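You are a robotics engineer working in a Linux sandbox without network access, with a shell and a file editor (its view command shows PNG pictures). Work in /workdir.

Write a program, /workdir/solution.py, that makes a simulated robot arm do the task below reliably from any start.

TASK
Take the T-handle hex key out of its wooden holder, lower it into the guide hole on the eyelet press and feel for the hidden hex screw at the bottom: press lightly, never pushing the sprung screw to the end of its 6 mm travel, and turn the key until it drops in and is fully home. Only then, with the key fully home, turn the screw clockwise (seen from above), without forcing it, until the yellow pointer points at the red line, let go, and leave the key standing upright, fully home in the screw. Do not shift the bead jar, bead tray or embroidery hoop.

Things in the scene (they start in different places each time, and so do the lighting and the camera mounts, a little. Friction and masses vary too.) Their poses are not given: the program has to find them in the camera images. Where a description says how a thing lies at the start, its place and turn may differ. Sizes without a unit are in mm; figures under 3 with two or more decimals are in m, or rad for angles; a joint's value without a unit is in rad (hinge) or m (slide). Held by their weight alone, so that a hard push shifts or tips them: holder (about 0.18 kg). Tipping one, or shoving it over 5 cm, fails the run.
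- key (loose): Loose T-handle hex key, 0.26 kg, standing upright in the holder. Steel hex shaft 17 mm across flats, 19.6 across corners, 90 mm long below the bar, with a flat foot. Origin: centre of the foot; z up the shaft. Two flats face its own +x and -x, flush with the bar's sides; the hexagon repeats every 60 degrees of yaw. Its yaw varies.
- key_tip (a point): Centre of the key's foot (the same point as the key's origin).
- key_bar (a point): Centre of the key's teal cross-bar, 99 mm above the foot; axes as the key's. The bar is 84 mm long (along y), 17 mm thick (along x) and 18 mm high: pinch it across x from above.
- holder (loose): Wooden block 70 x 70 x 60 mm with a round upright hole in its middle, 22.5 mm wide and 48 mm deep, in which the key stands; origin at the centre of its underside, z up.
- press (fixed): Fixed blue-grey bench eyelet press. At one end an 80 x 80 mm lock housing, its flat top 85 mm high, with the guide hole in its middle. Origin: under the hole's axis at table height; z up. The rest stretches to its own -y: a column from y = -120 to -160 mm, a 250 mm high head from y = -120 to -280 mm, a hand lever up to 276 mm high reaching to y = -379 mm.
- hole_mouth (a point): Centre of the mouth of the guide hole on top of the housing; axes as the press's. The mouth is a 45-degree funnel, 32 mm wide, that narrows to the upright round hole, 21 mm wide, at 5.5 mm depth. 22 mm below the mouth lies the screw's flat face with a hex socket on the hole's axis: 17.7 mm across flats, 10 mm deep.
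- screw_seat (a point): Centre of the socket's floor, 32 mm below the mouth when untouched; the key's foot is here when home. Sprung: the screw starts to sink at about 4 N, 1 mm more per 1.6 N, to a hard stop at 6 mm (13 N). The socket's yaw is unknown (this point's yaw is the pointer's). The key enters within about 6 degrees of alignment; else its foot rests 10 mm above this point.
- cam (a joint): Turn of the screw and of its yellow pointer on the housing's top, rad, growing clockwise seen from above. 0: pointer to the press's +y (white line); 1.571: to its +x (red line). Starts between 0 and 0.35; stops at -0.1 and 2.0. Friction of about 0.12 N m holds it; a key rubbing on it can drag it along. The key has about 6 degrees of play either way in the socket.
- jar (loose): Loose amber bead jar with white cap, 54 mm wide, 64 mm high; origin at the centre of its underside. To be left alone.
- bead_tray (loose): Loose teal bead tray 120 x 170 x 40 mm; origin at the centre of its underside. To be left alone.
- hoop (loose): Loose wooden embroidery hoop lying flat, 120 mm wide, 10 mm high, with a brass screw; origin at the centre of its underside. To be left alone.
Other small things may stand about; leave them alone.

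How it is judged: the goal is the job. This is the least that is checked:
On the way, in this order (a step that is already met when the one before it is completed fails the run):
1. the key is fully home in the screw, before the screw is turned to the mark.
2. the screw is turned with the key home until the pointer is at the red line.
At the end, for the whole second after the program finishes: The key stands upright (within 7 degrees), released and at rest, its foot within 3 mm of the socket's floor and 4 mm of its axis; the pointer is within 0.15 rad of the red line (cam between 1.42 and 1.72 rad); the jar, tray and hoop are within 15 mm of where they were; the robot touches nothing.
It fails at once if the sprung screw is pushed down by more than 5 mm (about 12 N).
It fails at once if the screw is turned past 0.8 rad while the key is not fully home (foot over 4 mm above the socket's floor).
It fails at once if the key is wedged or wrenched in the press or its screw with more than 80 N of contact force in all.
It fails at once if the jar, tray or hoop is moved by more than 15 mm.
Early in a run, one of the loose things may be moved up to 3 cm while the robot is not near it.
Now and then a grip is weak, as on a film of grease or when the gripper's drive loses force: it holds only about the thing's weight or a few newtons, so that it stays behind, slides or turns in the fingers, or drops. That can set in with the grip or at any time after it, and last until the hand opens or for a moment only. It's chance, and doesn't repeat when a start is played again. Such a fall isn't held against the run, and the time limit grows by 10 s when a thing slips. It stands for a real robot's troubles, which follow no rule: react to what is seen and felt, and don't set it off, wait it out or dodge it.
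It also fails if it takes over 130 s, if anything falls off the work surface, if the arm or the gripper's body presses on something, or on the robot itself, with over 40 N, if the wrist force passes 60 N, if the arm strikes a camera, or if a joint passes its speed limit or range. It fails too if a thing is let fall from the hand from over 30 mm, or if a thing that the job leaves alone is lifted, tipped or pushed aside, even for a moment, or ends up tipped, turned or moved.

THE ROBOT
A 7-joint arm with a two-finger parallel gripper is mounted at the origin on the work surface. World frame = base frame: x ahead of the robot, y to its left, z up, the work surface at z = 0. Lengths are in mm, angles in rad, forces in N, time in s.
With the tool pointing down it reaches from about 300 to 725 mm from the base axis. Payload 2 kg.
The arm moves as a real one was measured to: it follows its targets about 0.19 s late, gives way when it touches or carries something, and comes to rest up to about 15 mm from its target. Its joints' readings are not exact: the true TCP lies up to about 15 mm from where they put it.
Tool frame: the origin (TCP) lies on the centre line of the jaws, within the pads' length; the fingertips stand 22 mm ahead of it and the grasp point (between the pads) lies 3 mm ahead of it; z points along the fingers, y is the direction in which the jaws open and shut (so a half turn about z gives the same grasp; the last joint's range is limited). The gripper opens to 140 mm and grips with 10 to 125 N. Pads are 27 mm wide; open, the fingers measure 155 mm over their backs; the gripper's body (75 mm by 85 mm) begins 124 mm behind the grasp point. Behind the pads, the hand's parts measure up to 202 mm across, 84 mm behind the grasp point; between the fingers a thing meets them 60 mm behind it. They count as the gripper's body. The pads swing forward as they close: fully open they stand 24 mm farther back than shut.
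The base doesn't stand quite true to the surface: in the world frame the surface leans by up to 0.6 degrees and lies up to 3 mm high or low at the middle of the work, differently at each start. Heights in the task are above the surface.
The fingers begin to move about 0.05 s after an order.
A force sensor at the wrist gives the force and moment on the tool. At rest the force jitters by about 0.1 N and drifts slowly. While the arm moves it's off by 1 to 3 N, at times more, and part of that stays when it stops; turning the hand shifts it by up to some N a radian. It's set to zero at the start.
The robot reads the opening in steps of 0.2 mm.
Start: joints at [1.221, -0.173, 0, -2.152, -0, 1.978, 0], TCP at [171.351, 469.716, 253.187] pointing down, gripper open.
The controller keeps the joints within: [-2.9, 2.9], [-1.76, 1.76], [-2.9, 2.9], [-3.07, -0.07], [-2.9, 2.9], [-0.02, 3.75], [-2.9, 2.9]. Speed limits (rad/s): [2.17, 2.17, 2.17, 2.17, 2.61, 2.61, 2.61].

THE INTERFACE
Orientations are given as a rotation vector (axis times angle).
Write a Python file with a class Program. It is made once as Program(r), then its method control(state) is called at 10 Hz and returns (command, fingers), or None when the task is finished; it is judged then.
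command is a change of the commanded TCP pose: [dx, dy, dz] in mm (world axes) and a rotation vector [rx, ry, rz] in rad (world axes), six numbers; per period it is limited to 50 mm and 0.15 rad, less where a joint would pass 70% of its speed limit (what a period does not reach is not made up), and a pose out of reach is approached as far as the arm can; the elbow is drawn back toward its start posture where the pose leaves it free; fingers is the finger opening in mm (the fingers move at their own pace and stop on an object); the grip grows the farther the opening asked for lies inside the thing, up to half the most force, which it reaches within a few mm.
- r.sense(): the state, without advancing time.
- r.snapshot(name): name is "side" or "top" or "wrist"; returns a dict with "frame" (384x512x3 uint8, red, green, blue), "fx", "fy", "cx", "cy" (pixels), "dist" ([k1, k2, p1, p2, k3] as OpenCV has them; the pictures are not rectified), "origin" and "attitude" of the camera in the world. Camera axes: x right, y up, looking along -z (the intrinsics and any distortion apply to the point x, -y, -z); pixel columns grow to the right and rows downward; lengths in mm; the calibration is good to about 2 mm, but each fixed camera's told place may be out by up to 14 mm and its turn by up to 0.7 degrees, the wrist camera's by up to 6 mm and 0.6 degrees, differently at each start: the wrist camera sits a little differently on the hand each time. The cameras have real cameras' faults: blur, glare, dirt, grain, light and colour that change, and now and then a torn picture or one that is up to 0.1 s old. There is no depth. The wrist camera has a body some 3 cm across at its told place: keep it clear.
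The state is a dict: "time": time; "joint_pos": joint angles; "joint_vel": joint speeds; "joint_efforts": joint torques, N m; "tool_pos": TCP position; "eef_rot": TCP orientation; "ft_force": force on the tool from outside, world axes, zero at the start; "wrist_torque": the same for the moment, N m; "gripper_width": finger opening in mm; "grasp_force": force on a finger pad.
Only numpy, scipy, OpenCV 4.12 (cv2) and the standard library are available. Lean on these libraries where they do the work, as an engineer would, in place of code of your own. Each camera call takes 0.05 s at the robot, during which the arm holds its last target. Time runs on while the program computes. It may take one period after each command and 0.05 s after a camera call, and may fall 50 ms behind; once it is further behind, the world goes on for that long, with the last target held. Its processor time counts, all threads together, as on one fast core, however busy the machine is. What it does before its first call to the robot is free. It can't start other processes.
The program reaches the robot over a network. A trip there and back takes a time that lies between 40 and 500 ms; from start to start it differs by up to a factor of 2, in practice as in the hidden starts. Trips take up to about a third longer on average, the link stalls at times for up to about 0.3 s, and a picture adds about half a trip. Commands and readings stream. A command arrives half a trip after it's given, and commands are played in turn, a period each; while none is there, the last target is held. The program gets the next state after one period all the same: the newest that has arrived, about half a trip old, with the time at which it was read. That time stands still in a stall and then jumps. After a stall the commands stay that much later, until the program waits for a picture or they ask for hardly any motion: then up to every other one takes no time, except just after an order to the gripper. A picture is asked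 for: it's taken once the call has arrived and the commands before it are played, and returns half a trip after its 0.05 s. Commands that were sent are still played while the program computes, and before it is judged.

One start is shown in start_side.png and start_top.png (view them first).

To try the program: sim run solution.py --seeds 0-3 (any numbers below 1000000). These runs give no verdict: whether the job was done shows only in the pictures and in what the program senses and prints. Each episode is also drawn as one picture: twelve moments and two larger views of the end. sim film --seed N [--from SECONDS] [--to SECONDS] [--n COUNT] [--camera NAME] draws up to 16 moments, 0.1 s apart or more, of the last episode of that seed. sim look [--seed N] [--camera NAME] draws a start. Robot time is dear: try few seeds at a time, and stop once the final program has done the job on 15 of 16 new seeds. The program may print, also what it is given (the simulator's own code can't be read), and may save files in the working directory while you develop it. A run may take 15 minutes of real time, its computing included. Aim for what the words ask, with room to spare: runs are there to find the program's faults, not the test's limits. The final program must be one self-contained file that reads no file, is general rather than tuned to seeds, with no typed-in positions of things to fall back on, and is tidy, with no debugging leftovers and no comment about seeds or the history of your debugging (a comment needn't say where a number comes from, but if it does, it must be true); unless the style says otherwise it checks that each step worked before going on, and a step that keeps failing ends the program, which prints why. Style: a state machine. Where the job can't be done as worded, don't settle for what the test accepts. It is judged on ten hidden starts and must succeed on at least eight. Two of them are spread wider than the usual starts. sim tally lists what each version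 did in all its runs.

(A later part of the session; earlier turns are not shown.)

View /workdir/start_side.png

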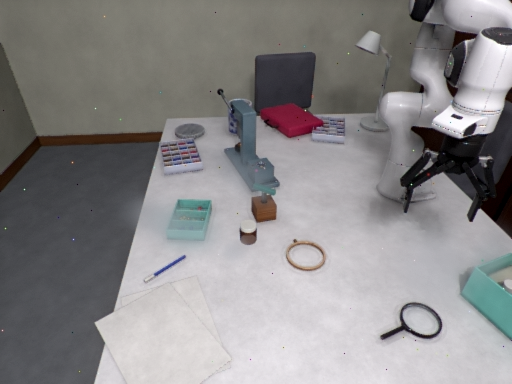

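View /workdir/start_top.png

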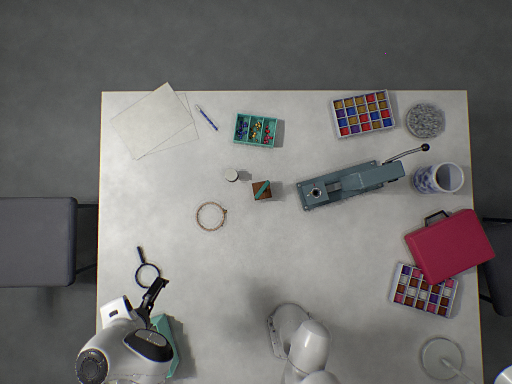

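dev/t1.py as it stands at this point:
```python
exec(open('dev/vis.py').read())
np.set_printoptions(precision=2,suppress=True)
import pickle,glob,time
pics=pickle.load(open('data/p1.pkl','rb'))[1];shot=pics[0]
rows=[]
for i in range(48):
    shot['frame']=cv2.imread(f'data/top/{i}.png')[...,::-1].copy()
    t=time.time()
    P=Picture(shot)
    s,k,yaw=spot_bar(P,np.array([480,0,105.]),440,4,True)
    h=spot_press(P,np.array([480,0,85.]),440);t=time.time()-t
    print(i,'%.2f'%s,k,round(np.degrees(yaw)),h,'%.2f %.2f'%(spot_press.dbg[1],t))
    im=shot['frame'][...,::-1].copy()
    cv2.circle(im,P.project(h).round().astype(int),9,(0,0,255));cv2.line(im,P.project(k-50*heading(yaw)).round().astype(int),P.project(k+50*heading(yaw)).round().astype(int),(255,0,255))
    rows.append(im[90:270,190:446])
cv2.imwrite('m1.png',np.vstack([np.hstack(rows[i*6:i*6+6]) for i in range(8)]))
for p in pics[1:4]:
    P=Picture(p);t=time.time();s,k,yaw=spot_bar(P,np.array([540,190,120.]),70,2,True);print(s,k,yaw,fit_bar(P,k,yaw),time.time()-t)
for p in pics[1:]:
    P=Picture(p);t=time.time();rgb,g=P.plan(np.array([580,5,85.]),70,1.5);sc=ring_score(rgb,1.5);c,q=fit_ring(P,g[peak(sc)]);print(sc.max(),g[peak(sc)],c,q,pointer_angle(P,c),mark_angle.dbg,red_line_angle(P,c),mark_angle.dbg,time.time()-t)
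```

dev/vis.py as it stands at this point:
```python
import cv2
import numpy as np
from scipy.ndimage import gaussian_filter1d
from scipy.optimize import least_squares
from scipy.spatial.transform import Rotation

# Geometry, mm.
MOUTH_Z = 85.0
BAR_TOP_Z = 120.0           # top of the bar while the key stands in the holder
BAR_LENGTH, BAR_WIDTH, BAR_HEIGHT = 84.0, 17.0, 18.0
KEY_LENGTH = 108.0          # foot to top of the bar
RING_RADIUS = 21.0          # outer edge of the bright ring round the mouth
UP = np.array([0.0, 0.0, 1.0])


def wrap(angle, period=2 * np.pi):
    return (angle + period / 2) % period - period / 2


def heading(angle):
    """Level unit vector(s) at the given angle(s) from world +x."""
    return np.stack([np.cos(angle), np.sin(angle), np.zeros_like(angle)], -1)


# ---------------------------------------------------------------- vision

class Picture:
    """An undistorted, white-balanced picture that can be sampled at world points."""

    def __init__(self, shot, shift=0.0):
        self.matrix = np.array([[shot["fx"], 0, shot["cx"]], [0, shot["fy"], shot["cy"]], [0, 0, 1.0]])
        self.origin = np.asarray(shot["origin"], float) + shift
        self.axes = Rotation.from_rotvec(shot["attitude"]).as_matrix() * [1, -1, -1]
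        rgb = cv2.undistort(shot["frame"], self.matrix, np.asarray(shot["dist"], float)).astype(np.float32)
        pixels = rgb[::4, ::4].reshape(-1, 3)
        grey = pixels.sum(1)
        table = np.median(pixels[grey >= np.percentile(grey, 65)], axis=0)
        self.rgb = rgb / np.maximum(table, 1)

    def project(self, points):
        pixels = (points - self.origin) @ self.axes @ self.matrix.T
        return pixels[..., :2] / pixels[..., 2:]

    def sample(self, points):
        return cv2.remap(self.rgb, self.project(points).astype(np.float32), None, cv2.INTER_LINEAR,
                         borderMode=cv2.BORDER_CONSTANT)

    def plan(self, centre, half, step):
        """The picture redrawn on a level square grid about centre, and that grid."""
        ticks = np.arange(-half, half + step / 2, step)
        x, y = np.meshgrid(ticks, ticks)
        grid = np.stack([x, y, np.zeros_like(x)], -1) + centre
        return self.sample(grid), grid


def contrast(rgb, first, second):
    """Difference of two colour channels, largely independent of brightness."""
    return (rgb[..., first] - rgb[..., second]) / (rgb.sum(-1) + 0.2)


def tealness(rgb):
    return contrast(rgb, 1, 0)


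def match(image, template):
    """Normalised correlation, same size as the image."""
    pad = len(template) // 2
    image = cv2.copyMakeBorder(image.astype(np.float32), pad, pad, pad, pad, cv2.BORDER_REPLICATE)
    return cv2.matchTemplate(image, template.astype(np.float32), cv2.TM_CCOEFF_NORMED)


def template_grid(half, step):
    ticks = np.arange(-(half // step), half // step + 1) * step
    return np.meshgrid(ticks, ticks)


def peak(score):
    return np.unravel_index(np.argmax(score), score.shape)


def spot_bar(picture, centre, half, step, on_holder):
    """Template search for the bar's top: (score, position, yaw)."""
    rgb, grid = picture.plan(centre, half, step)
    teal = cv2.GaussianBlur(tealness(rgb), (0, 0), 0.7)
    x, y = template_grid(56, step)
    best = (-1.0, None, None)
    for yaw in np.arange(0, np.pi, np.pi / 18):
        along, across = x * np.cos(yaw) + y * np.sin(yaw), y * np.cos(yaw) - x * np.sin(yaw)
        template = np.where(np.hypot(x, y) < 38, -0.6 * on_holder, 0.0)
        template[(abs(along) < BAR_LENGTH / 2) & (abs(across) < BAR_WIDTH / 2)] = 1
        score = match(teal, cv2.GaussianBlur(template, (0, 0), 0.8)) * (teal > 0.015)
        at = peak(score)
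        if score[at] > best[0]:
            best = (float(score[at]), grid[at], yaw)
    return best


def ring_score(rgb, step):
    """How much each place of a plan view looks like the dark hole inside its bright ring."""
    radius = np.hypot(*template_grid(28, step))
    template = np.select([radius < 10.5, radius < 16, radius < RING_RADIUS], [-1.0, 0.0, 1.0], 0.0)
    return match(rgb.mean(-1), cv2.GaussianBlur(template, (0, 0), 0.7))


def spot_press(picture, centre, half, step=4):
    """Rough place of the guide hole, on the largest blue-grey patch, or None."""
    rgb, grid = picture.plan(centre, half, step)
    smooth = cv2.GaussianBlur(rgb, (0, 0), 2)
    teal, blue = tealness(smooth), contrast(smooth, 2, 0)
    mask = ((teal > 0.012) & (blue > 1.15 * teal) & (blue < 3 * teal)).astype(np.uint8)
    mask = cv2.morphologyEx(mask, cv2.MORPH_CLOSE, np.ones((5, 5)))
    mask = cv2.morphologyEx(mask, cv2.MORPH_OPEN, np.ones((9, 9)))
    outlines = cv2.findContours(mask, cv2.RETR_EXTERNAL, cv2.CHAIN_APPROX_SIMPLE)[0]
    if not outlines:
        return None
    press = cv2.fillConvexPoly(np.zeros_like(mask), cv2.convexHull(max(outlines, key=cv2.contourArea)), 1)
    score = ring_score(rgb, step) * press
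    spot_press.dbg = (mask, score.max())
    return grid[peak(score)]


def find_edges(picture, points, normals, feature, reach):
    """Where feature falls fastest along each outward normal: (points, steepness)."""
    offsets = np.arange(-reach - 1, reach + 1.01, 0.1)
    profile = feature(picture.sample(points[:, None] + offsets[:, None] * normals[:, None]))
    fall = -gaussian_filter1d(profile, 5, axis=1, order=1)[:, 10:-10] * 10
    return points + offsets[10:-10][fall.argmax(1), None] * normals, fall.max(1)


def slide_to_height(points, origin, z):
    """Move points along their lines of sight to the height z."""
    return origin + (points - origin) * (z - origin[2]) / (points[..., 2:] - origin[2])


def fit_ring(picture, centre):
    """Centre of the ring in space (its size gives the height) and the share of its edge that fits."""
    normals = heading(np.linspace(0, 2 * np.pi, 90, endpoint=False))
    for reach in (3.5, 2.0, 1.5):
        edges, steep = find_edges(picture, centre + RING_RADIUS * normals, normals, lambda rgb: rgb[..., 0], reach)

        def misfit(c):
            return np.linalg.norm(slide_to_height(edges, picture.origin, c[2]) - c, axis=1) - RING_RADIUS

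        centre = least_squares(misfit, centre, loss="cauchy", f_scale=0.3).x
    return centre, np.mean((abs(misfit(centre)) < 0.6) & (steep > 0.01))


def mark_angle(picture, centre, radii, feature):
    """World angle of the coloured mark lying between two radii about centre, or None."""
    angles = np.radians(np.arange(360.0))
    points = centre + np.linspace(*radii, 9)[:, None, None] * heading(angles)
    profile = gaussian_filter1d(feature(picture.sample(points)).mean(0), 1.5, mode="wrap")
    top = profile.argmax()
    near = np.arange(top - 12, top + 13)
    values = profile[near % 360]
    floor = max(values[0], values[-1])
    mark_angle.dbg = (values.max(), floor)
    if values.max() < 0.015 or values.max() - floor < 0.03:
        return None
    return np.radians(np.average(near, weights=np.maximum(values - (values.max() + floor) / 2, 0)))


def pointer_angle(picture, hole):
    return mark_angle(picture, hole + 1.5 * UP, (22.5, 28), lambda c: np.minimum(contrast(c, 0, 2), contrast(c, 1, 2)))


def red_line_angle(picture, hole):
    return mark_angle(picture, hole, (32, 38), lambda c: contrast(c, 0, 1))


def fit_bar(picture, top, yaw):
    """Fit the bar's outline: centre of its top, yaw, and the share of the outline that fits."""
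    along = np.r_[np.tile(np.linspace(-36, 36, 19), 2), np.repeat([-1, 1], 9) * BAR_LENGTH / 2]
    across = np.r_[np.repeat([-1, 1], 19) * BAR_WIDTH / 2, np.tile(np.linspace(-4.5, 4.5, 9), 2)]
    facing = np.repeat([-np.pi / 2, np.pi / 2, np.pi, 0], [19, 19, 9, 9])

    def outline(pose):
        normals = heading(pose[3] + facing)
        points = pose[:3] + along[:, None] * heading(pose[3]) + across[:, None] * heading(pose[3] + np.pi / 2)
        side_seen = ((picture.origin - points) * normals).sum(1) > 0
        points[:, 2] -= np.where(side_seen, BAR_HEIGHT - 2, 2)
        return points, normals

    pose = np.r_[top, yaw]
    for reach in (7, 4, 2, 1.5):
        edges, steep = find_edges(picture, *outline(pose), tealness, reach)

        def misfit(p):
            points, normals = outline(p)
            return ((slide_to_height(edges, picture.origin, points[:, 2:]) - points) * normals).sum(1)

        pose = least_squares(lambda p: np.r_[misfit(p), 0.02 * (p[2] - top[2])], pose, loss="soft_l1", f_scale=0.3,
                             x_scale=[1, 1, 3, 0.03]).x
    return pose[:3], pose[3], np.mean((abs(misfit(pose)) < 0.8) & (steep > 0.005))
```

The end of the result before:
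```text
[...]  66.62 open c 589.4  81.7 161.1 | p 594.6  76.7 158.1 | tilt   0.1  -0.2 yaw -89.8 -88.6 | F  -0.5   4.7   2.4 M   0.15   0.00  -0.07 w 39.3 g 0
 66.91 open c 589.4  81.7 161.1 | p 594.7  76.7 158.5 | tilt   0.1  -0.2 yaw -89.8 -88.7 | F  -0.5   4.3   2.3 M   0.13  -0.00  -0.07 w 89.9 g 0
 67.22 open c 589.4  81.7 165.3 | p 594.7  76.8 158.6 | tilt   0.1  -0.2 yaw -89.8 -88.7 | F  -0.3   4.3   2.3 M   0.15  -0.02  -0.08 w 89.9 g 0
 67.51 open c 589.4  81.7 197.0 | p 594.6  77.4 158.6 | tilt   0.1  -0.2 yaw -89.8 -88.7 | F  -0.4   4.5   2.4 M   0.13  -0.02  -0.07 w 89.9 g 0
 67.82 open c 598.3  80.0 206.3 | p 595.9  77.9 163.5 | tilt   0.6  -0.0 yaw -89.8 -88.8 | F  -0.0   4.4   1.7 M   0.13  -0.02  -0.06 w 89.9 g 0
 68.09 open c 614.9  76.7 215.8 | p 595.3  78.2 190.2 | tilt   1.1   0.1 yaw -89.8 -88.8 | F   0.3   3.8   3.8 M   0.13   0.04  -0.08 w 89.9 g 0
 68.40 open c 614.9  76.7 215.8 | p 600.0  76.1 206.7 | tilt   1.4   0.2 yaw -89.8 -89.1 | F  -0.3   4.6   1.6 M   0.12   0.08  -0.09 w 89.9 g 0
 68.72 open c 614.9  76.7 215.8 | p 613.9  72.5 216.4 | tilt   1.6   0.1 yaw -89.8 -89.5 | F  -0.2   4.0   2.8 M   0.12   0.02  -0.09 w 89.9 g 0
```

```bash
cd /workdir; cat > dev/wedge.py <<'E'
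import pickle,sys,numpy as np
from scipy.spatial.transform import Rotation as R
np.set_printoptions(precision=2,suppress=True,linewidth=220)
def ana(fn,verbose=False,L=0.345):
    log=pickle.load(open(fn,'rb'))[0]
    Rm=R.from_rotvec([l['eef_rot'] for l in log]).as_matrix()
    W=np.array([np.r_[l['ft_force'],l['wrist_torque']] for l in log]);tags=np.array([l['tag'].lower() for l in log])
    v=np.array([np.abs(l['joint_vel']).max() for l in log]);g=np.array([l['grasp_force'] for l in log])
    free=((g<1)|(tags=='hover')|(tags=='carry'))&(v<0.05)
    A=np.c_[np.ones(len(log)),Rm[:,0,0],Rm[:,1,0]]
    c=np.linalg.lstsq(A[free],W[free],rcond=1e-3)[0]
    D=W-A@c
    if verbose: print('free res',D[free].std(0))
    k=np.ones(5)/5;D=np.stack([np.convolve(D[:,i],k,'same') for i in range(6)],1)
    return log,tags,D
if __name__=='__main__':
  for fn in sys.argv[1:]:
    log,tags,D=ana(fn,True)
    m=np.isin(tags,['insert','seek'])
    F=np.r_[-D[m,0],D[m,1]];M=np.r_[D[m,4],D[m,3]];print('L',(M@M)/(F@M))
    for i in range(0,len(log),5):
        if tags[i] in('seat','turn'):
            print('%.1f'%log[i]['time'],tags[i],D[i],'Mfoot',np.array([D[i,3]-.345*D[i,1],D[i,4]+.345*D[i,0]]))
E
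python3 dev/wedge.py data/r_9717323.pkl data/r_3241597.pkl data/r_11698527.pkl
cat > dev/t2.py <<'E'
src=open('dev/vis.py').read()
import pickle
for name,feat in [('ratio','tealness'),('lin','lambda c:c[...,1]-c[...,0]'),('lin2','lambda c:c[...,1]**2.2-c[...,0]**2.2'),('red','lambda c:c[...,1]-c[...,0]+0.5*(c[...,2]-c[...,0])')]:
  exec(src.replace('*outline(pose), tealness','*outline(pose), '+feat))
  np.set_printoptions(precision=2,suppress=True)
  print(name)
  for fn,b,y,hz in [('9717323',[542,178,128],1.43,98.3),('11698527',[409,186,124],1.07,91.3),('3241597',[562,169,122],1.82,88.8)]:
    pics=pickle.load(open(f'data/r_{fn}.pkl','rb'))[1]
    for p in pics:
        if p['tag']=='key':
            P=Picture(p,Rotation.from_rotvec(p['st']['eef_rot']).apply(p['mount']));r=fit_bar(P,np.array(b,float),y);print('  ',r[0]-[0,0,hz],'%.3f %.2f'%r[1:])
E
python3 dev/t2.py
```

```text
free res [0.13 0.17 0.83 0.02 0.02 0.01]
L 0.4421675380157734
61.5 seat [ 1.41  0.12  0.14  0.   -0.59 -0.02] Mfoot [-0.04 -0.11]
62.0 seat [ 1.46  0.2   0.4   0.02 -0.54 -0.02] Mfoot [-0.05 -0.04]
62.5 seat [ 1.29  0.29  0.54  0.05 -0.52 -0.02] Mfoot [-0.05 -0.07]
63.0 seat [ 0.98  0.24  1.17  0.05 -0.42 -0.02] Mfoot [-0.03 -0.09]
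63.5 seat [ 0.81  0.27  2.24  0.04 -0.3  -0.02] Mfoot [-0.05 -0.02]
64.0 seat [ 0.47  0.2   3.25  0.02 -0.19 -0.01] Mfoot [-0.05 -0.03]
64.5 seat [ 0.09 -0.01  4.12 -0.03 -0.03 -0.01] Mfoot [-0.03  0.  ]
65.6 turn [-0.26 -0.16  4.6  -0.12  0.16 -0.  ] Mfoot [-0.06  0.07]
66.1 turn [-0.41 -0.5   4.37 -0.22  0.17  0.01] Mfoot [-0.04  0.03]
66.5 turn [-1.84 -0.52  4.34 -0.29  0.78  0.1 ] Mfoot [-0.11  0.14]
67.1 turn [-3.09 -0.45  4.63 -0.26  1.31  0.16] Mfoot [-0.11  0.25]
67.6 turn [-3.35 -0.49  4.42 -0.18  1.42  0.16] Mfoot [-0.01  0.26]
68.1 turn [-3.62 -0.35  4.33 -0.08  1.41  0.16] Mfoot [0.04 0.16]
68.6 turn [-3.28 -0.05  4.4  -0.01  1.31  0.15] Mfoot [0.01 0.18]
69.1 turn [-1.94  0.37  3.01  0.04  0.74  0.14] Mfoot [-0.08  0.07]
69.6 turn [ 0.19  0.31  0.68  0.07 -0.05  0.12] Mfoot [-0.04  0.02]
70.1 turn [ 1.52  0.18 -1.12  0.05 -0.57  0.11] Mfoot [-0.01 -0.05]
free res [0.15 0.19 0.83 0.02 0.02 0.01]
L 0.4484277932966028
66.6 seat [ 1.06  0.29  0.7  -0.   -0.34 -0.01] Mfoot [-0.11  0.03]
67.1 seat [ 1.53  0.19 -0.17  0.01 -0.62 -0.06] Mfoot [-0.06 -0.09]
67.6 seat [ 1.64  0.22  0.14  0.06 -0.59 -0.1 ] Mfoot [-0.02 -0.03]
68.1 seat [ 1.23  0.31  1.51  0.08 -0.46 -0.1 ] Mfoot [-0.03 -0.03]
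68.6 seat [ 1.07  0.45  2.93  0.1  -0.34 -0.08] Mfoot [-0.05  0.03]
69.1 seat [ 0.9   0.38  3.57  0.14 -0.31 -0.08] Mfoot [ 0.01 -0.  ]
69.6 seat [ 0.94  0.43  3.94  0.16 -0.32 -0.09] Mfoot [0.01 0.01]
70.1 turn [ 0.46  0.44  4.34  0.2  -0.15 -0.09] Mfoot [0.05 0.01]
71.3 turn [ 0.14  0.46  4.    0.19 -0.05 -0.08] Mfoot [0.03 0.  ]
71.8 turn [-0.51  0.44  4.37  0.05  0.27  0.01] Mfoot [-0.1  0.1]
72.3 turn [-2.22  0.62  4.4   0.17  1.02  0.1 ] Mfoot [-0.04  0.25]
72.8 turn [-2.78  0.57  3.73  0.25  1.12  0.14] Mfoot [0.05 0.16]
73.3 turn [-2.49  0.72  3.74  0.31  1.06  0.14] Mfoot [0.06 0.2 ]
73.8 turn [-2.41  0.65  3.3   0.35  1.03  0.14] Mfoot [0.12 0.19]
74.3 turn [-2.17  1.    3.07  0.35  0.89  0.14] Mfoot [0.   0.14]
74.8 turn [-0.9   0.8   1.36  0.25  0.37  0.13] Mfoot [-0.03  0.06]
75.3 turn [ 0.34  0.43 -0.08  0.13 -0.16  0.12] Mfoot [-0.02 -0.04]
75.8 turn [ 0.79  0.11 -1.45  0.05 -0.41  0.11] Mfoot [ 0.01 -0.13]
free res [0.15 0.19 0.44 0.02 0.03 0.01]
L 0.35840209215776697
56.1 seat [ 0.2  -0.61  0.73 -0.25 -0.09  0.  ] Mfoot [-0.03 -0.02]
56.6 seat [ 0.55 -0.65 -0.31 -0.2  -0.19 -0.01] Mfoot [ 0.02 -0.  ]
57.1 seat [ 0.33 -0.39 -0.29 -0.18 -0.16 -0.01] Mfoot [-0.05 -0.04]
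57.6 seat [ 0.09 -0.29  1.07 -0.18  0.01  0.  ] Mfoot [-0.08  0.05]
58.1 seat [-0.14 -0.29  1.98 -0.19  0.12 -0.  ] Mfoot [-0.09  0.07]
58.6 seat [-0.35 -0.35  3.06 -0.19  0.21  0.  ] Mfoot [-0.07  0.09]
59.1 seat [-0.36 -0.37  3.48 -0.19  0.23  0.  ] Mfoot [-0.06  0.1 ]
59.6 turn [-0.33 -0.33  3.83 -0.19  0.23  0.  ] Mfoot [-0.07  0.11]
60.6 turn [-0.41 -0.14  4.08 -0.08  0.2   0.01] Mfoot [-0.04  0.05]
61.1 turn [-0.69  0.55  4.08  0.18  0.24  0.06] Mfoot [-0.01  0.  ]
61.6 turn [-0.53  0.39  4.    0.26  0.26  0.12] Mfoot [0.12 0.08]
62.1 turn [-0.75  0.41  4.01  0.16  0.33  0.13] Mfoot [0.02 0.07]
62.6 turn [-1.06  0.11  3.74  0.07  0.41  0.13] Mfoot [0.04 0.04]
63.1 turn [-0.95 -0.06  4.12  0.03  0.46  0.13] Mfoot [0.05 0.14]
63.6 turn [-1.26  0.18  4.06  0.02  0.49  0.13] Mfoot [-0.05  0.06]
64.1 turn [-0.81  0.19  3.36  0.02  0.29  0.13] Mfoot [-0.04  0.01]
64.6 turn [-0.15  0.09  2.55  0.    0.12  0.13] Mfoot [-0.03  0.07]
65.1 turn [-0.08 -0.05  1.55 -0.03  0.05  0.12] Mfoot [-0.02  0.02]
65.6 turn [-0.14 -0.01  0.92 -0.04  0.05  0.12] Mfoot [-0.04  0.  ]
ratio
   [542.12 178.21  25.2 ] 1.433 1.00
   [542.23 178.79  25.38] 1.432 1.00
   [410.47 185.42  27.98] 1.075 0.91
   [409.31 186.71  28.08] 1.077 0.95
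   [562.46 168.62  28.95] 1.818 0.96
   [562.17 169.24  30.05] 1.818 0.95
lin
   [542.11 178.65  25.44] 1.425 1.00
   [542.17 179.25  26.13] 1.427 1.00
   [409.68 185.57  29.83] 1.070 0.82
   [408.53 186.15  30.9 ] 1.071 0.96
   [562.31 168.86  28.3 ] 1.824 0.98
   [562.19 169.46  28.94] 1.827 0.98
lin2
   [541.84 178.85  22.91] 1.403 0.82
   [542.02 179.65  24.11] 1.413 0.91
   [410.58 187.69  26.99] 1.088 0.89
   [410.73 189.43  24.15] 1.055 0.70
   [562.64 169.37  27.44] 1.855 0.80
   [562.25 169.87  28.55] 1.846 0.86
red
   [542.12 178.68  25.43] 1.425 1.00
   [542.18 179.33  26.48] 1.428 1.00
   [409.58 185.5   30.13] 1.071 0.79
   [408.49 186.09  31.26] 1.072 0.96
   [562.28 168.86  28.18] 1.824 0.98
   [562.16 169.52  29.06] 1.827 0.96
```

```bash
cd /workdir; python3 - <<'E'
s=open('dev/vis.py').read()
s=s.replace("""+ across[:, None] * heading(pose[3] + np.pi / 2)
""","""+ across[:, None] * heading(pose[3] + np.pi / 2)
        points += pose[4] * normals
""").replace("pose = np.r_[top, yaw]","pose = np.r_[top, yaw, 0]").replace("0.02 * (p[2] - top[2])]","0.02 * (p[2] - top[2]), 0.3 * p[4]]").replace("[1, 1, 3, 0.03]","[1, 1, 3, 0.03, 1]")
s=s.replace("    return pose[:3], pose[3], np","    fit_bar.dbg=(pose,edges,outline(pose)[0])\n    return pose[:3], pose[3], np")
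open('dev/vis.py','w').write(s)
E
cat > dev/t2.py <<'E'
src=open('dev/vis.py').read()
import pickle
for name,feat in [('lin','lambda c:c[...,1]-c[...,0]'),('gb','lambda c:(2*c[...,1]-c[...,0]-c[...,2])/(c.sum(-1)+.2)'),('ratio','tealness')]:
  exec(src.replace('*outline(pose), tealness','*outline(pose), '+feat))
  np.set_printoptions(precision=2,suppress=True)
  print(name);ims=[]
  for fn,b,y,hz,b2,y2 in [('9717323',[542,178,128],1.43,98.3,[577,-9,170],-1.5),('11698527',[409,186,124],1.07,91.3,[595,77,165],-1.39),('3241597',[562,169,122],1.82,88.8,[567,-123,160],-1.6)]:
    pics=pickle.load(open(f'data/r_{fn}.pkl','rb'))[1]
    for p in [p for p in pics if p['tag'] in('key','open')]:
        P=Picture(p,Rotation.from_rotvec(p['st']['eef_rot']).apply(p['mount']));r=fit_bar(P,np.array(b if p['tag']=='key' else b2,float),y if p['tag']=='key' else y2);print('  ',r[0]-[0,0,hz],'%.3f %.2f'%r[1:],'%.2f'%fit_bar.dbg[0][4])
        c=P.project(r[0]).astype(int)-[16,62];im=cv2.resize(np.clip(P.rgb[c[1]:c[1]+124,c[0]:c[0]+32,::-1]*200,0,255).astype(np.uint8),None,fx=6,fy=6,interpolation=cv2.INTER_CUBIC)
        for pts,col in zip(fit_bar.dbg[1:],[(0,0,255),(255,0,0)]):
            for q in P.project(pts): cv2.circle(im,((q-c+.5)*6).astype(int),1,col,-1)
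        ims.append(im)
cv2.imwrite('m1.png',np.hstack(ims))
E
python3 dev/t2.py
```

View /workdir/m1.png

```text
lin
   [542.19 179.33  28.01] 1.424 1.00 -0.32
   [542.23 179.7   27.87] 1.427 1.00 -0.23
   [577.19  -6.11  68.84] -1.501 1.00 -0.57
   [408.58 184.69  36.09] 1.072 0.88 -0.74
   [408.26 185.65  32.98] 1.071 0.98 -0.27
   [595.46  78.95  77.81] -1.390 0.98 -1.14
   [562.29 168.99  28.81] 1.825 0.98 -0.07
   [562.1  169.79  30.11] 1.827 0.98 -0.14
   [ 567.79 -118.73   71.78] -1.602 1.00 -0.51
gb
   [542.22 178.93  28.09] 1.431 0.96 -0.44
   [542.32 178.97  26.26] 1.433 0.96 -0.16
   [577.45  -6.76  69.02] -1.493 0.86 -0.34
   [409.28 184.76  34.  ] 1.070 0.96 -0.81
   [408.92 186.43  29.56] 1.077 0.95 -0.28
   [594.76  78.39  75.96] -1.385 0.98 -0.89
   [562.09 169.77  33.39] 1.828 1.00 -0.63
   [561.99 170.22  33.84] 1.827 0.96 -0.58
   [ 567.37 -123.82   63.17] -1.599 0.91 -0.42
ratio
   [542.19 178.74  27.17] 1.432 1.00 -0.25
   [542.22 179.06  26.37] 1.432 1.00 -0.14
   [577.64 -11.1   58.14] -1.496 0.89 -0.06
   [409.42 184.72  33.62] 1.075 0.98 -0.70
   [409.2  186.56  28.77] 1.077 0.98 -0.08
   [594.72  78.32  75.48] -1.385 0.98 -0.88
   [562.33 169.24  31.15] 1.820 0.91 -0.29
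   [562.04 169.95  32.7 ] 1.822 0.95 -0.39
   [ 567.38 -123.81   62.62] -1.599 0.95 -0.45
```

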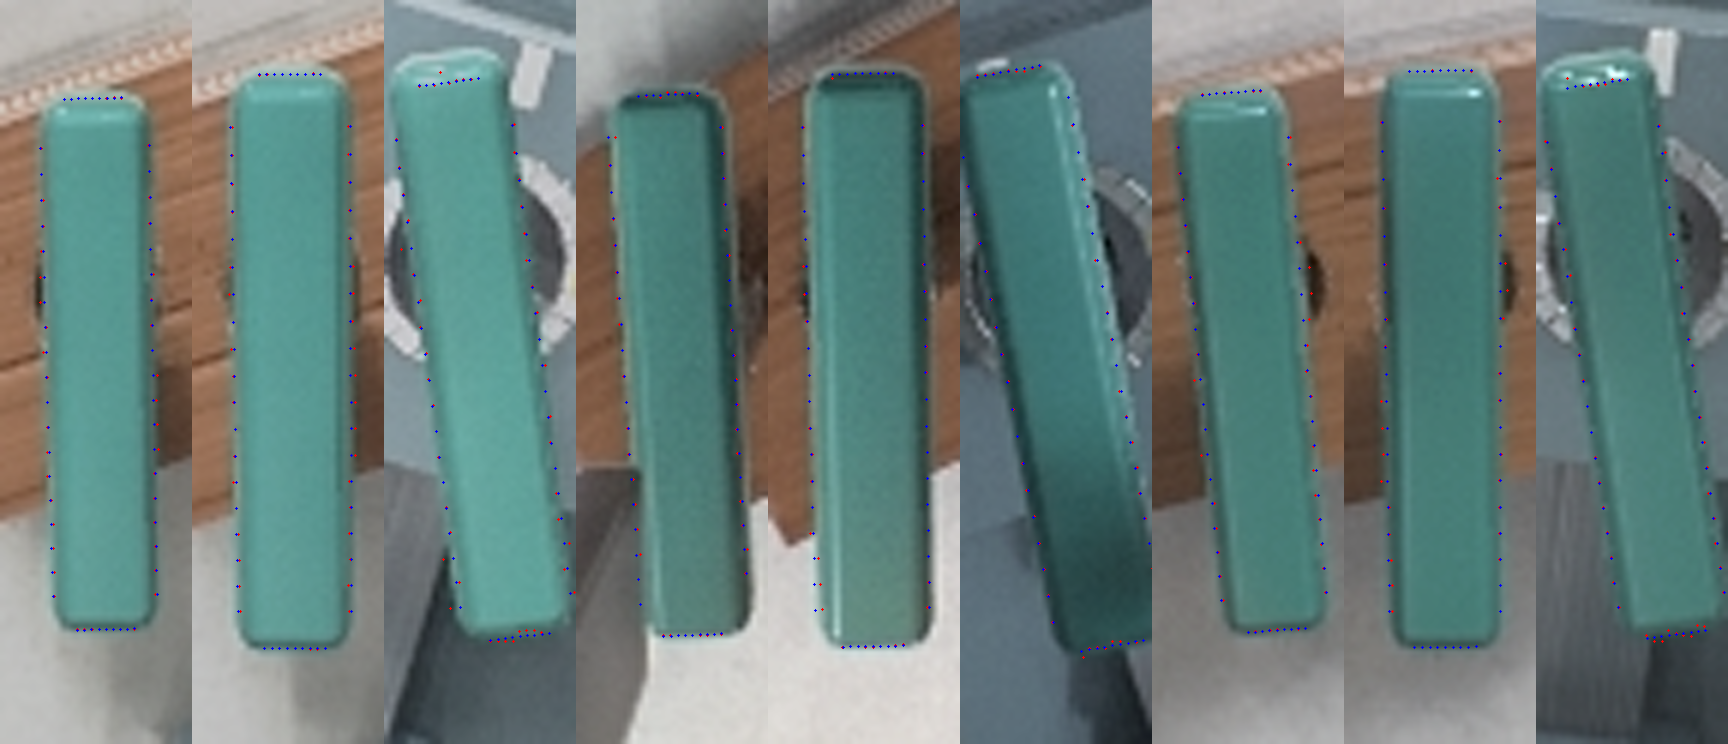

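```bash
cd /workdir; python3 - <<'E'
s=open('dev/vis.py').read()
s=s.replace("*outline(pose), tealness","*outline(pose), lambda c:c[...,1]-c[...,0]").replace("BAR_HEIGHT - 2, 2)","BAR_HEIGHT - 4, 3.5)")
open('dev/vis.py','w').write(s)
E
cat > dev/t3.py <<'E'
exec(open('dev/vis.py').read())
import pickle
np.set_printoptions(precision=2,suppress=True)
ims=[]
for fn in ['9717323','11698527','3241597']:
    pics=pickle.load(open(f'data/r_{fn}.pkl','rb'))[1];row=[]
    for p in [p for p in pics if p['tag'] in('close','hover','insert','seat','turn')]:
        Rt=Rotation.from_rotvec(p['st']['eef_rot']);H=(Rt*Rotation.from_euler('x',np.pi)).inv()
        P=Picture(dict(p,origin=H.apply(p['origin']-p['st']['tool_pos']+Rt.apply(p['mount'])),attitude=(H*Rotation.from_rotvec(p['attitude'])).as_rotvec()))
        out=[]
        for sg,z,ys in[(-1,-4,np.linspace(-4,4,9)),(1,6,np.linspace(-4,4,9))]:
            pts=np.stack([ys*0+42*sg,ys,ys*0+z],1);e,st=find_edges(P,pts,np.tile([sg,0,0.],(9,1)),lambda c:c[...,1]-c[...,0],14);out.append((e[:,0],st))
        print(p['tag'],'near %.2f %.3f'%(np.median(out[0][0]),np.median(out[0][1])),out[1][0],out[1][1]*10)
        row.append(cv2.resize(p['frame'][150:320,250:340,::-1],None,fx=3,fy=3,interpolation=cv2.INTER_CUBIC))
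    ims.append(np.hstack(row))
cv2.imwrite('m1.png',np.vstack(ims))
E
python3 dev/t3.py; python3 dev/t2.py | head -10; python3 dev/t3.py >/dev/null
```

View /workdir/m1.png

```text
close near -45.60 0.166 [41.8 39.8 30.9 30.3 50.2 31.7 28.  28.  28.9] [0.03 0.04 0.04 0.05 0.04 0.03 0.07 0.17 0.26]
hover near -44.90 0.095 [55.9 33.5 31.8 39.3 39.  32.5 42.1 28.  28.2] [0.03 0.05 0.04 0.03 0.03 0.03 0.04 0.12 0.21]
insert near -44.90 0.091 [45.2 45.8 45.7 46.6 30.5 50.6 29.  28.  28.3] [0.04 0.06 0.06 0.03 0.04 0.03 0.06 0.14 0.21]
seat near -44.80 0.092 [39.2 46.9 47.9 47.9 28.  28.  28.1 28.3 28.4] [0.04 0.03 0.05 0.05 0.03 0.06 0.14 0.29 0.38]
turn near -45.00 0.098 [44.2 44.8 30.6 56.  56.  43.5 28.  28.1 28.7] [0.06 0.04 0.05 0.06 0.05 0.04 0.07 0.25 0.33]
close near -44.10 0.098 [29.6 45.4 29.  30.4 34.9 39.8 40.  40.1 40. ] [0.07 0.09 0.17 0.23 0.24 0.38 0.66 0.71 0.72]
hover near -42.20 0.026 [54.4 28.1 28.3 28.7 39.4 39.9 39.8 39.9 39.9] [0.04 0.06 0.16 0.21 0.2  0.55 1.   1.31 1.44]
insert near -42.20 0.023 [34.1 48.1 28.  28.6 34.9 45.4 45.7 45.8 45.7] [0.04 0.06 0.12 0.2  0.19 0.21 0.6  1.15 1.59]
seat near -42.20 0.027 [50.7 39.4 28.  30.4 32.8 39.8 40.  50.6 50.6] [0.07 0.06 0.15 0.16 0.19 0.2  0.21 0.42 0.63]
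turn near -42.60 0.063 [43.2 28.1 28.5 31.4 31.9 39.4 39.5 39.6 39.6] [0.04 0.07 0.12 0.22 0.21 0.4  0.6  0.72 0.7 ]
close near -45.10 0.146 [53.4 53.4 53.4 29.3 29.6 32.  32.8 38.8 39.1] [0.04 0.06 0.04 0.06 0.12 0.12 0.14 0.18 0.23]
hover near -44.10 0.060 [53.4 53.5 53.8 28.2 30.3 33.6 37.5 38.3 38.2] [0.06 0.05 0.05 0.08 0.11 0.15 0.22 0.41 0.59]
insert near -44.40 0.055 [39.5 53.3 53.3 28.7 28.9 31.9 36.4 37.9 38.3] [0.04 0.06 0.08 0.07 0.12 0.15 0.2  0.4  0.6 ]
seat near -44.10 0.049 [54.6 54.6 53.3 29.8 28.9 29.1 34.6 38.2 38.5] [0.03 0.03 0.05 0.09 0.19 0.2  0.21 0.39 0.56]
turn near -44.80 0.077 [53.4 30.4 54.6 28.  28.5 29.1 33.5 38.3 38.3] [0.05 0.04 0.04 0.07 0.2  0.23 0.25 0.37 0.51]
lin
   [542.26 179.98  31.13] 1.425 1.00 -0.35
   [542.3  180.21  30.65] 1.427 1.00 -0.27
   [577.16  -5.61  71.7 ] -1.501 1.00 -0.62
   [408.44 184.7   37.44] 1.072 0.88 -0.60
   [407.99 185.15  35.9 ] 1.072 0.98 -0.33
   [595.4   79.2   79.79] -1.388 0.95 -1.07
   [562.16 169.64  31.94] 1.825 0.98 -0.11
   [561.96 170.32  33.04] 1.827 0.98 -0.20
   [ 567.86 -118.14   74.7 ] -1.603 1.00 -0.55
```

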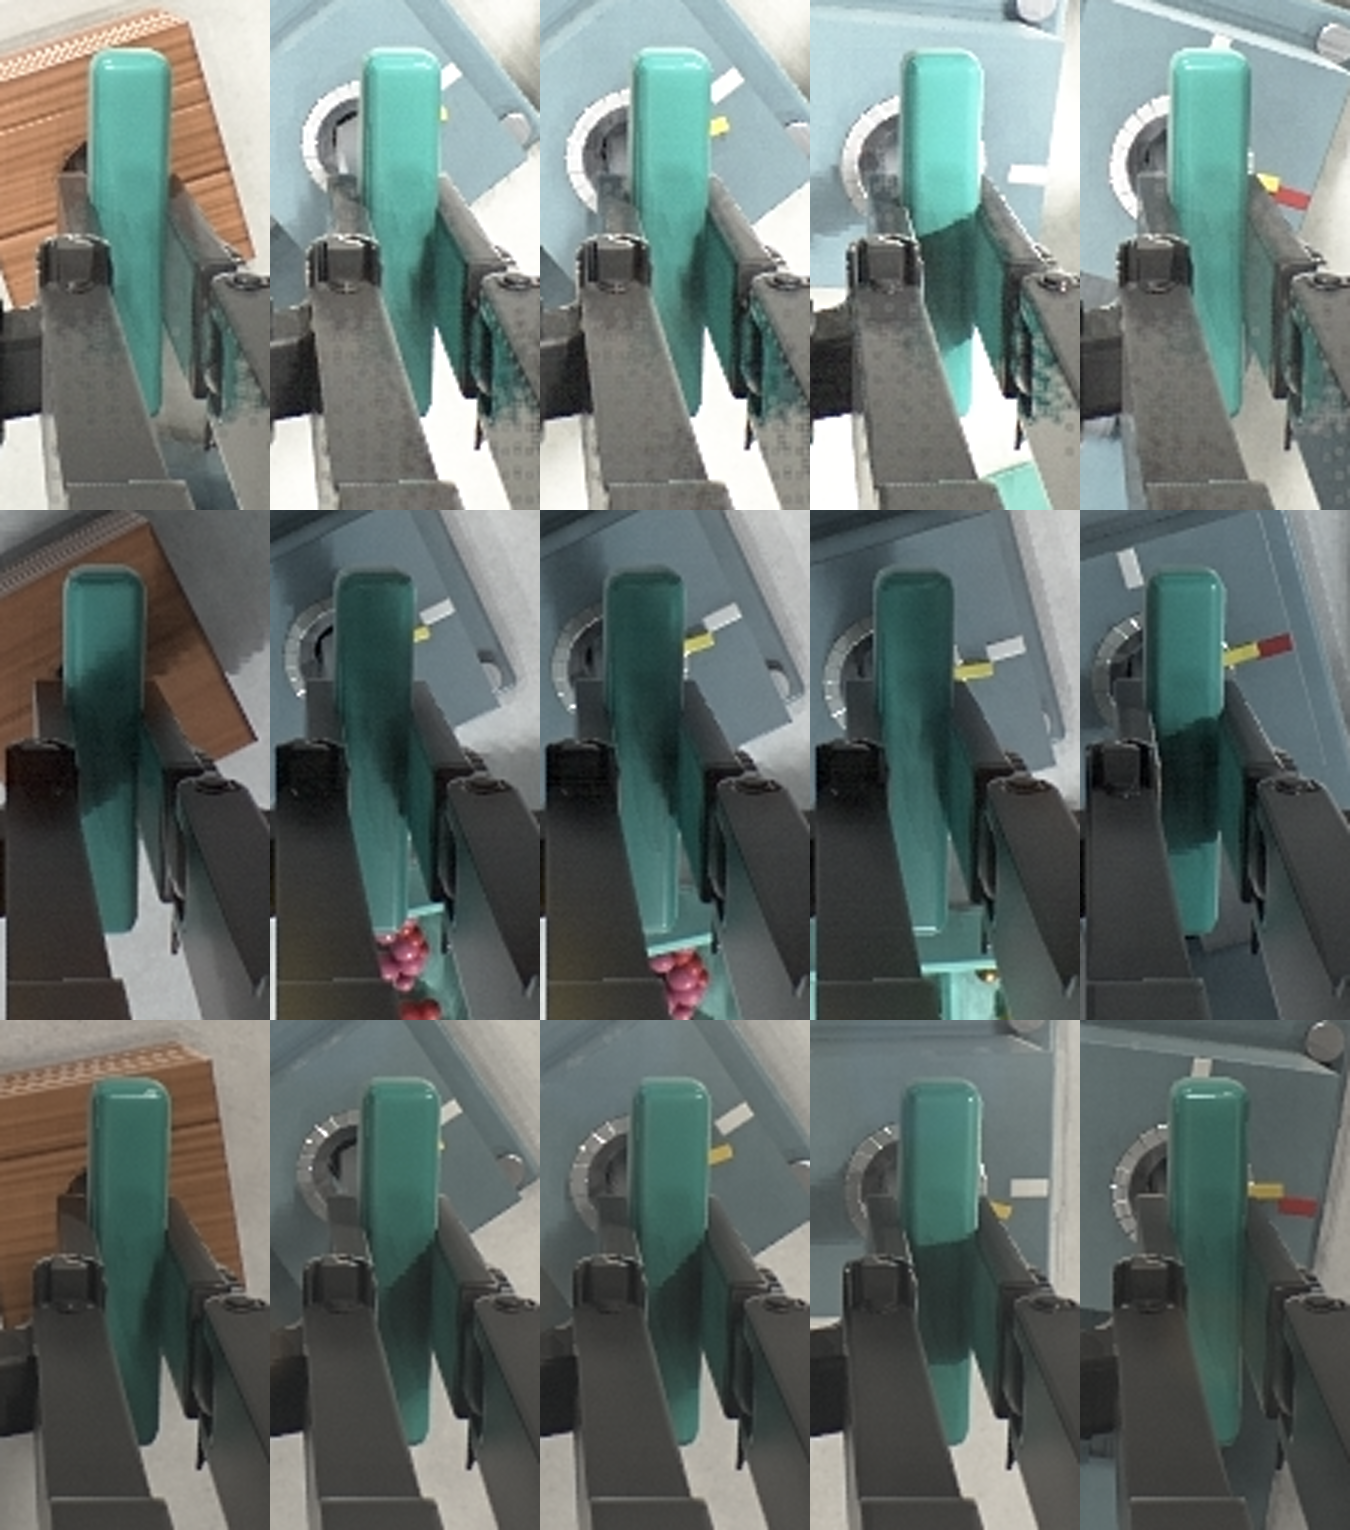

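```bash
cd /workdir; cat > dev/t3.py <<'E'
exec(open('dev/vis.py').read())
import pickle
np.set_printoptions(precision=2,suppress=True)
def edge(P,pts,n,reach,mode):
    offsets=np.arange(-reach-1,reach+1.01,0.1)
    rgb=P.sample(pts[:,None]+offsets[:,None]*np.array(n,float))
    f={'lin':lambda c:c[...,1]-c[...,0],'mix':lambda c:c[...,1]-0.5*c[...,0]-0.5*c[...,2],'rmix':lambda c:(c[...,1]-0.5*c[...,0]-0.5*c[...,2])/(c.sum(-1)+.2)}[mode](rgb)
    fall=-gaussian_filter1d(np.median(f,0),4,order=1)
    return pts[0]@np.abs(n)+np.sum(n)*offsets[fall.argmax()],fall.max()*10
for fn in ['9717323','11698527','3241597']:
    pics=pickle.load(open(f'data/r_{fn}.pkl','rb'))[1];row=[]
    for p in [p for p in pics if p['tag'] in('close','hover','insert','seat','turn')]:
        Rt=Rotation.from_rotvec(p['st']['eef_rot']);H=(Rt*Rotation.from_euler('x',np.pi)).inv()
        P=Picture(dict(p,origin=H.apply(p['origin']-p['st']['tool_pos']+Rt.apply(p['mount'])),attitude=(H*Rotation.from_rotvec(p['attitude'])).as_rotvec()))
        ys=np.linspace(-4,4,9);xs=np.linspace(-38,-22,17)
        print(p['tag'],*[np.r_[edge(P,np.stack([ys*0-42,ys,ys*0-4],1),[-1,0,0],12,m),edge(P,np.stack([xs,xs*0+8.5,xs*0+6],1),[0,1,0],5,m),edge(P,np.stack([xs,xs*0-8.5,xs*0-4],1),[0,-1,0],5,m)[0]] for m in['lin','mix','rmix']],sep='\t')
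E
python3 dev/t3.py
```

```text
close	[-45.6    0.17   9.1    0.16  -7.1 ]	[-45.6    0.07   9.     0.06  -6.9 ]	[-44.9    0.03   9.     0.04  -6.5 ]
hover	[-45.     0.1    9.1    0.09  -6.2 ]	[-45.1    0.06   9.1    0.06  -6.3 ]	[-44.9    0.03   9.     0.03  -6.4 ]
insert	[-44.9    0.09   9.3    0.1   -6.  ]	[-45.     0.06   9.4    0.06  -6.7 ]	[-44.9    0.03   9.1    0.03  -6.4 ]
seat	[-44.8    0.1    8.7    0.12  -6.5 ]	[-44.9    0.05   8.7    0.07  -6.7 ]	[-44.8    0.03   8.7    0.03  -6.3 ]
turn	[-45.     0.1    8.4    0.07  -6.5 ]	[-45.2    0.06   8.7    0.05  -6.8 ]	[-44.9    0.03   8.9    0.03  -6.4 ]
close	[-44.1    0.1    8.5    0.08  -8.  ]	[-44.1    0.03   8.3    0.04  -7.9 ]	[-42.6    0.03   8.     0.04  -7.7 ]
hover	[-42.3    0.03   7.7    0.03  -7.9 ]	[-42.3    0.02   8.6    0.03  -8.  ]	[-42.5    0.02   8.2    0.03  -7.4 ]
insert	[-42.3    0.03   8.2    0.05  -8.1 ]	[-42.5    0.02   8.8    0.03  -7.9 ]	[-42.5    0.02   8.3    0.03  -7.4 ]
seat	[-42.4    0.03   7.5    0.02  -7.7 ]	[-42.5    0.02   8.2    0.02  -7.7 ]	[-42.6    0.03   8.     0.03  -7.6 ]
turn	[-42.6    0.06   8.1    0.09  -4.7 ]	[-42.8    0.04   8.1    0.05  -4.6 ]	[-42.8    0.03   7.7    0.03  -7.4 ]
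close	[-45.2    0.15   8.     0.16  -8.4 ]	[-45.     0.06   8.     0.06  -8.2 ]	[-44.7    0.03   7.5    0.04  -7.7 ]
hover	[-43.9    0.06   7.6    0.08  -8.3 ]	[-44.3    0.04   7.8    0.05  -8.2 ]	[-44.     0.02   7.5    0.03  -7.6 ]
insert	[-44.5    0.06   7.8    0.08  -8.6 ]	[-44.4    0.04   7.9    0.05  -8.3 ]	[-44.1    0.02   7.5    0.03  -7.6 ]
seat	[-44.1    0.05   8.     0.08  -8.4 ]	[-44.2    0.03   8.     0.05  -8.2 ]	[-44.1    0.02   7.5    0.03  -7.7 ]
turn	[-44.5    0.07   7.3    0.05  -8.4 ]	[-44.6    0.05   7.7    0.03  -8.2 ]	[-40.5    0.03   7.4    0.03  -7.8 ]
```

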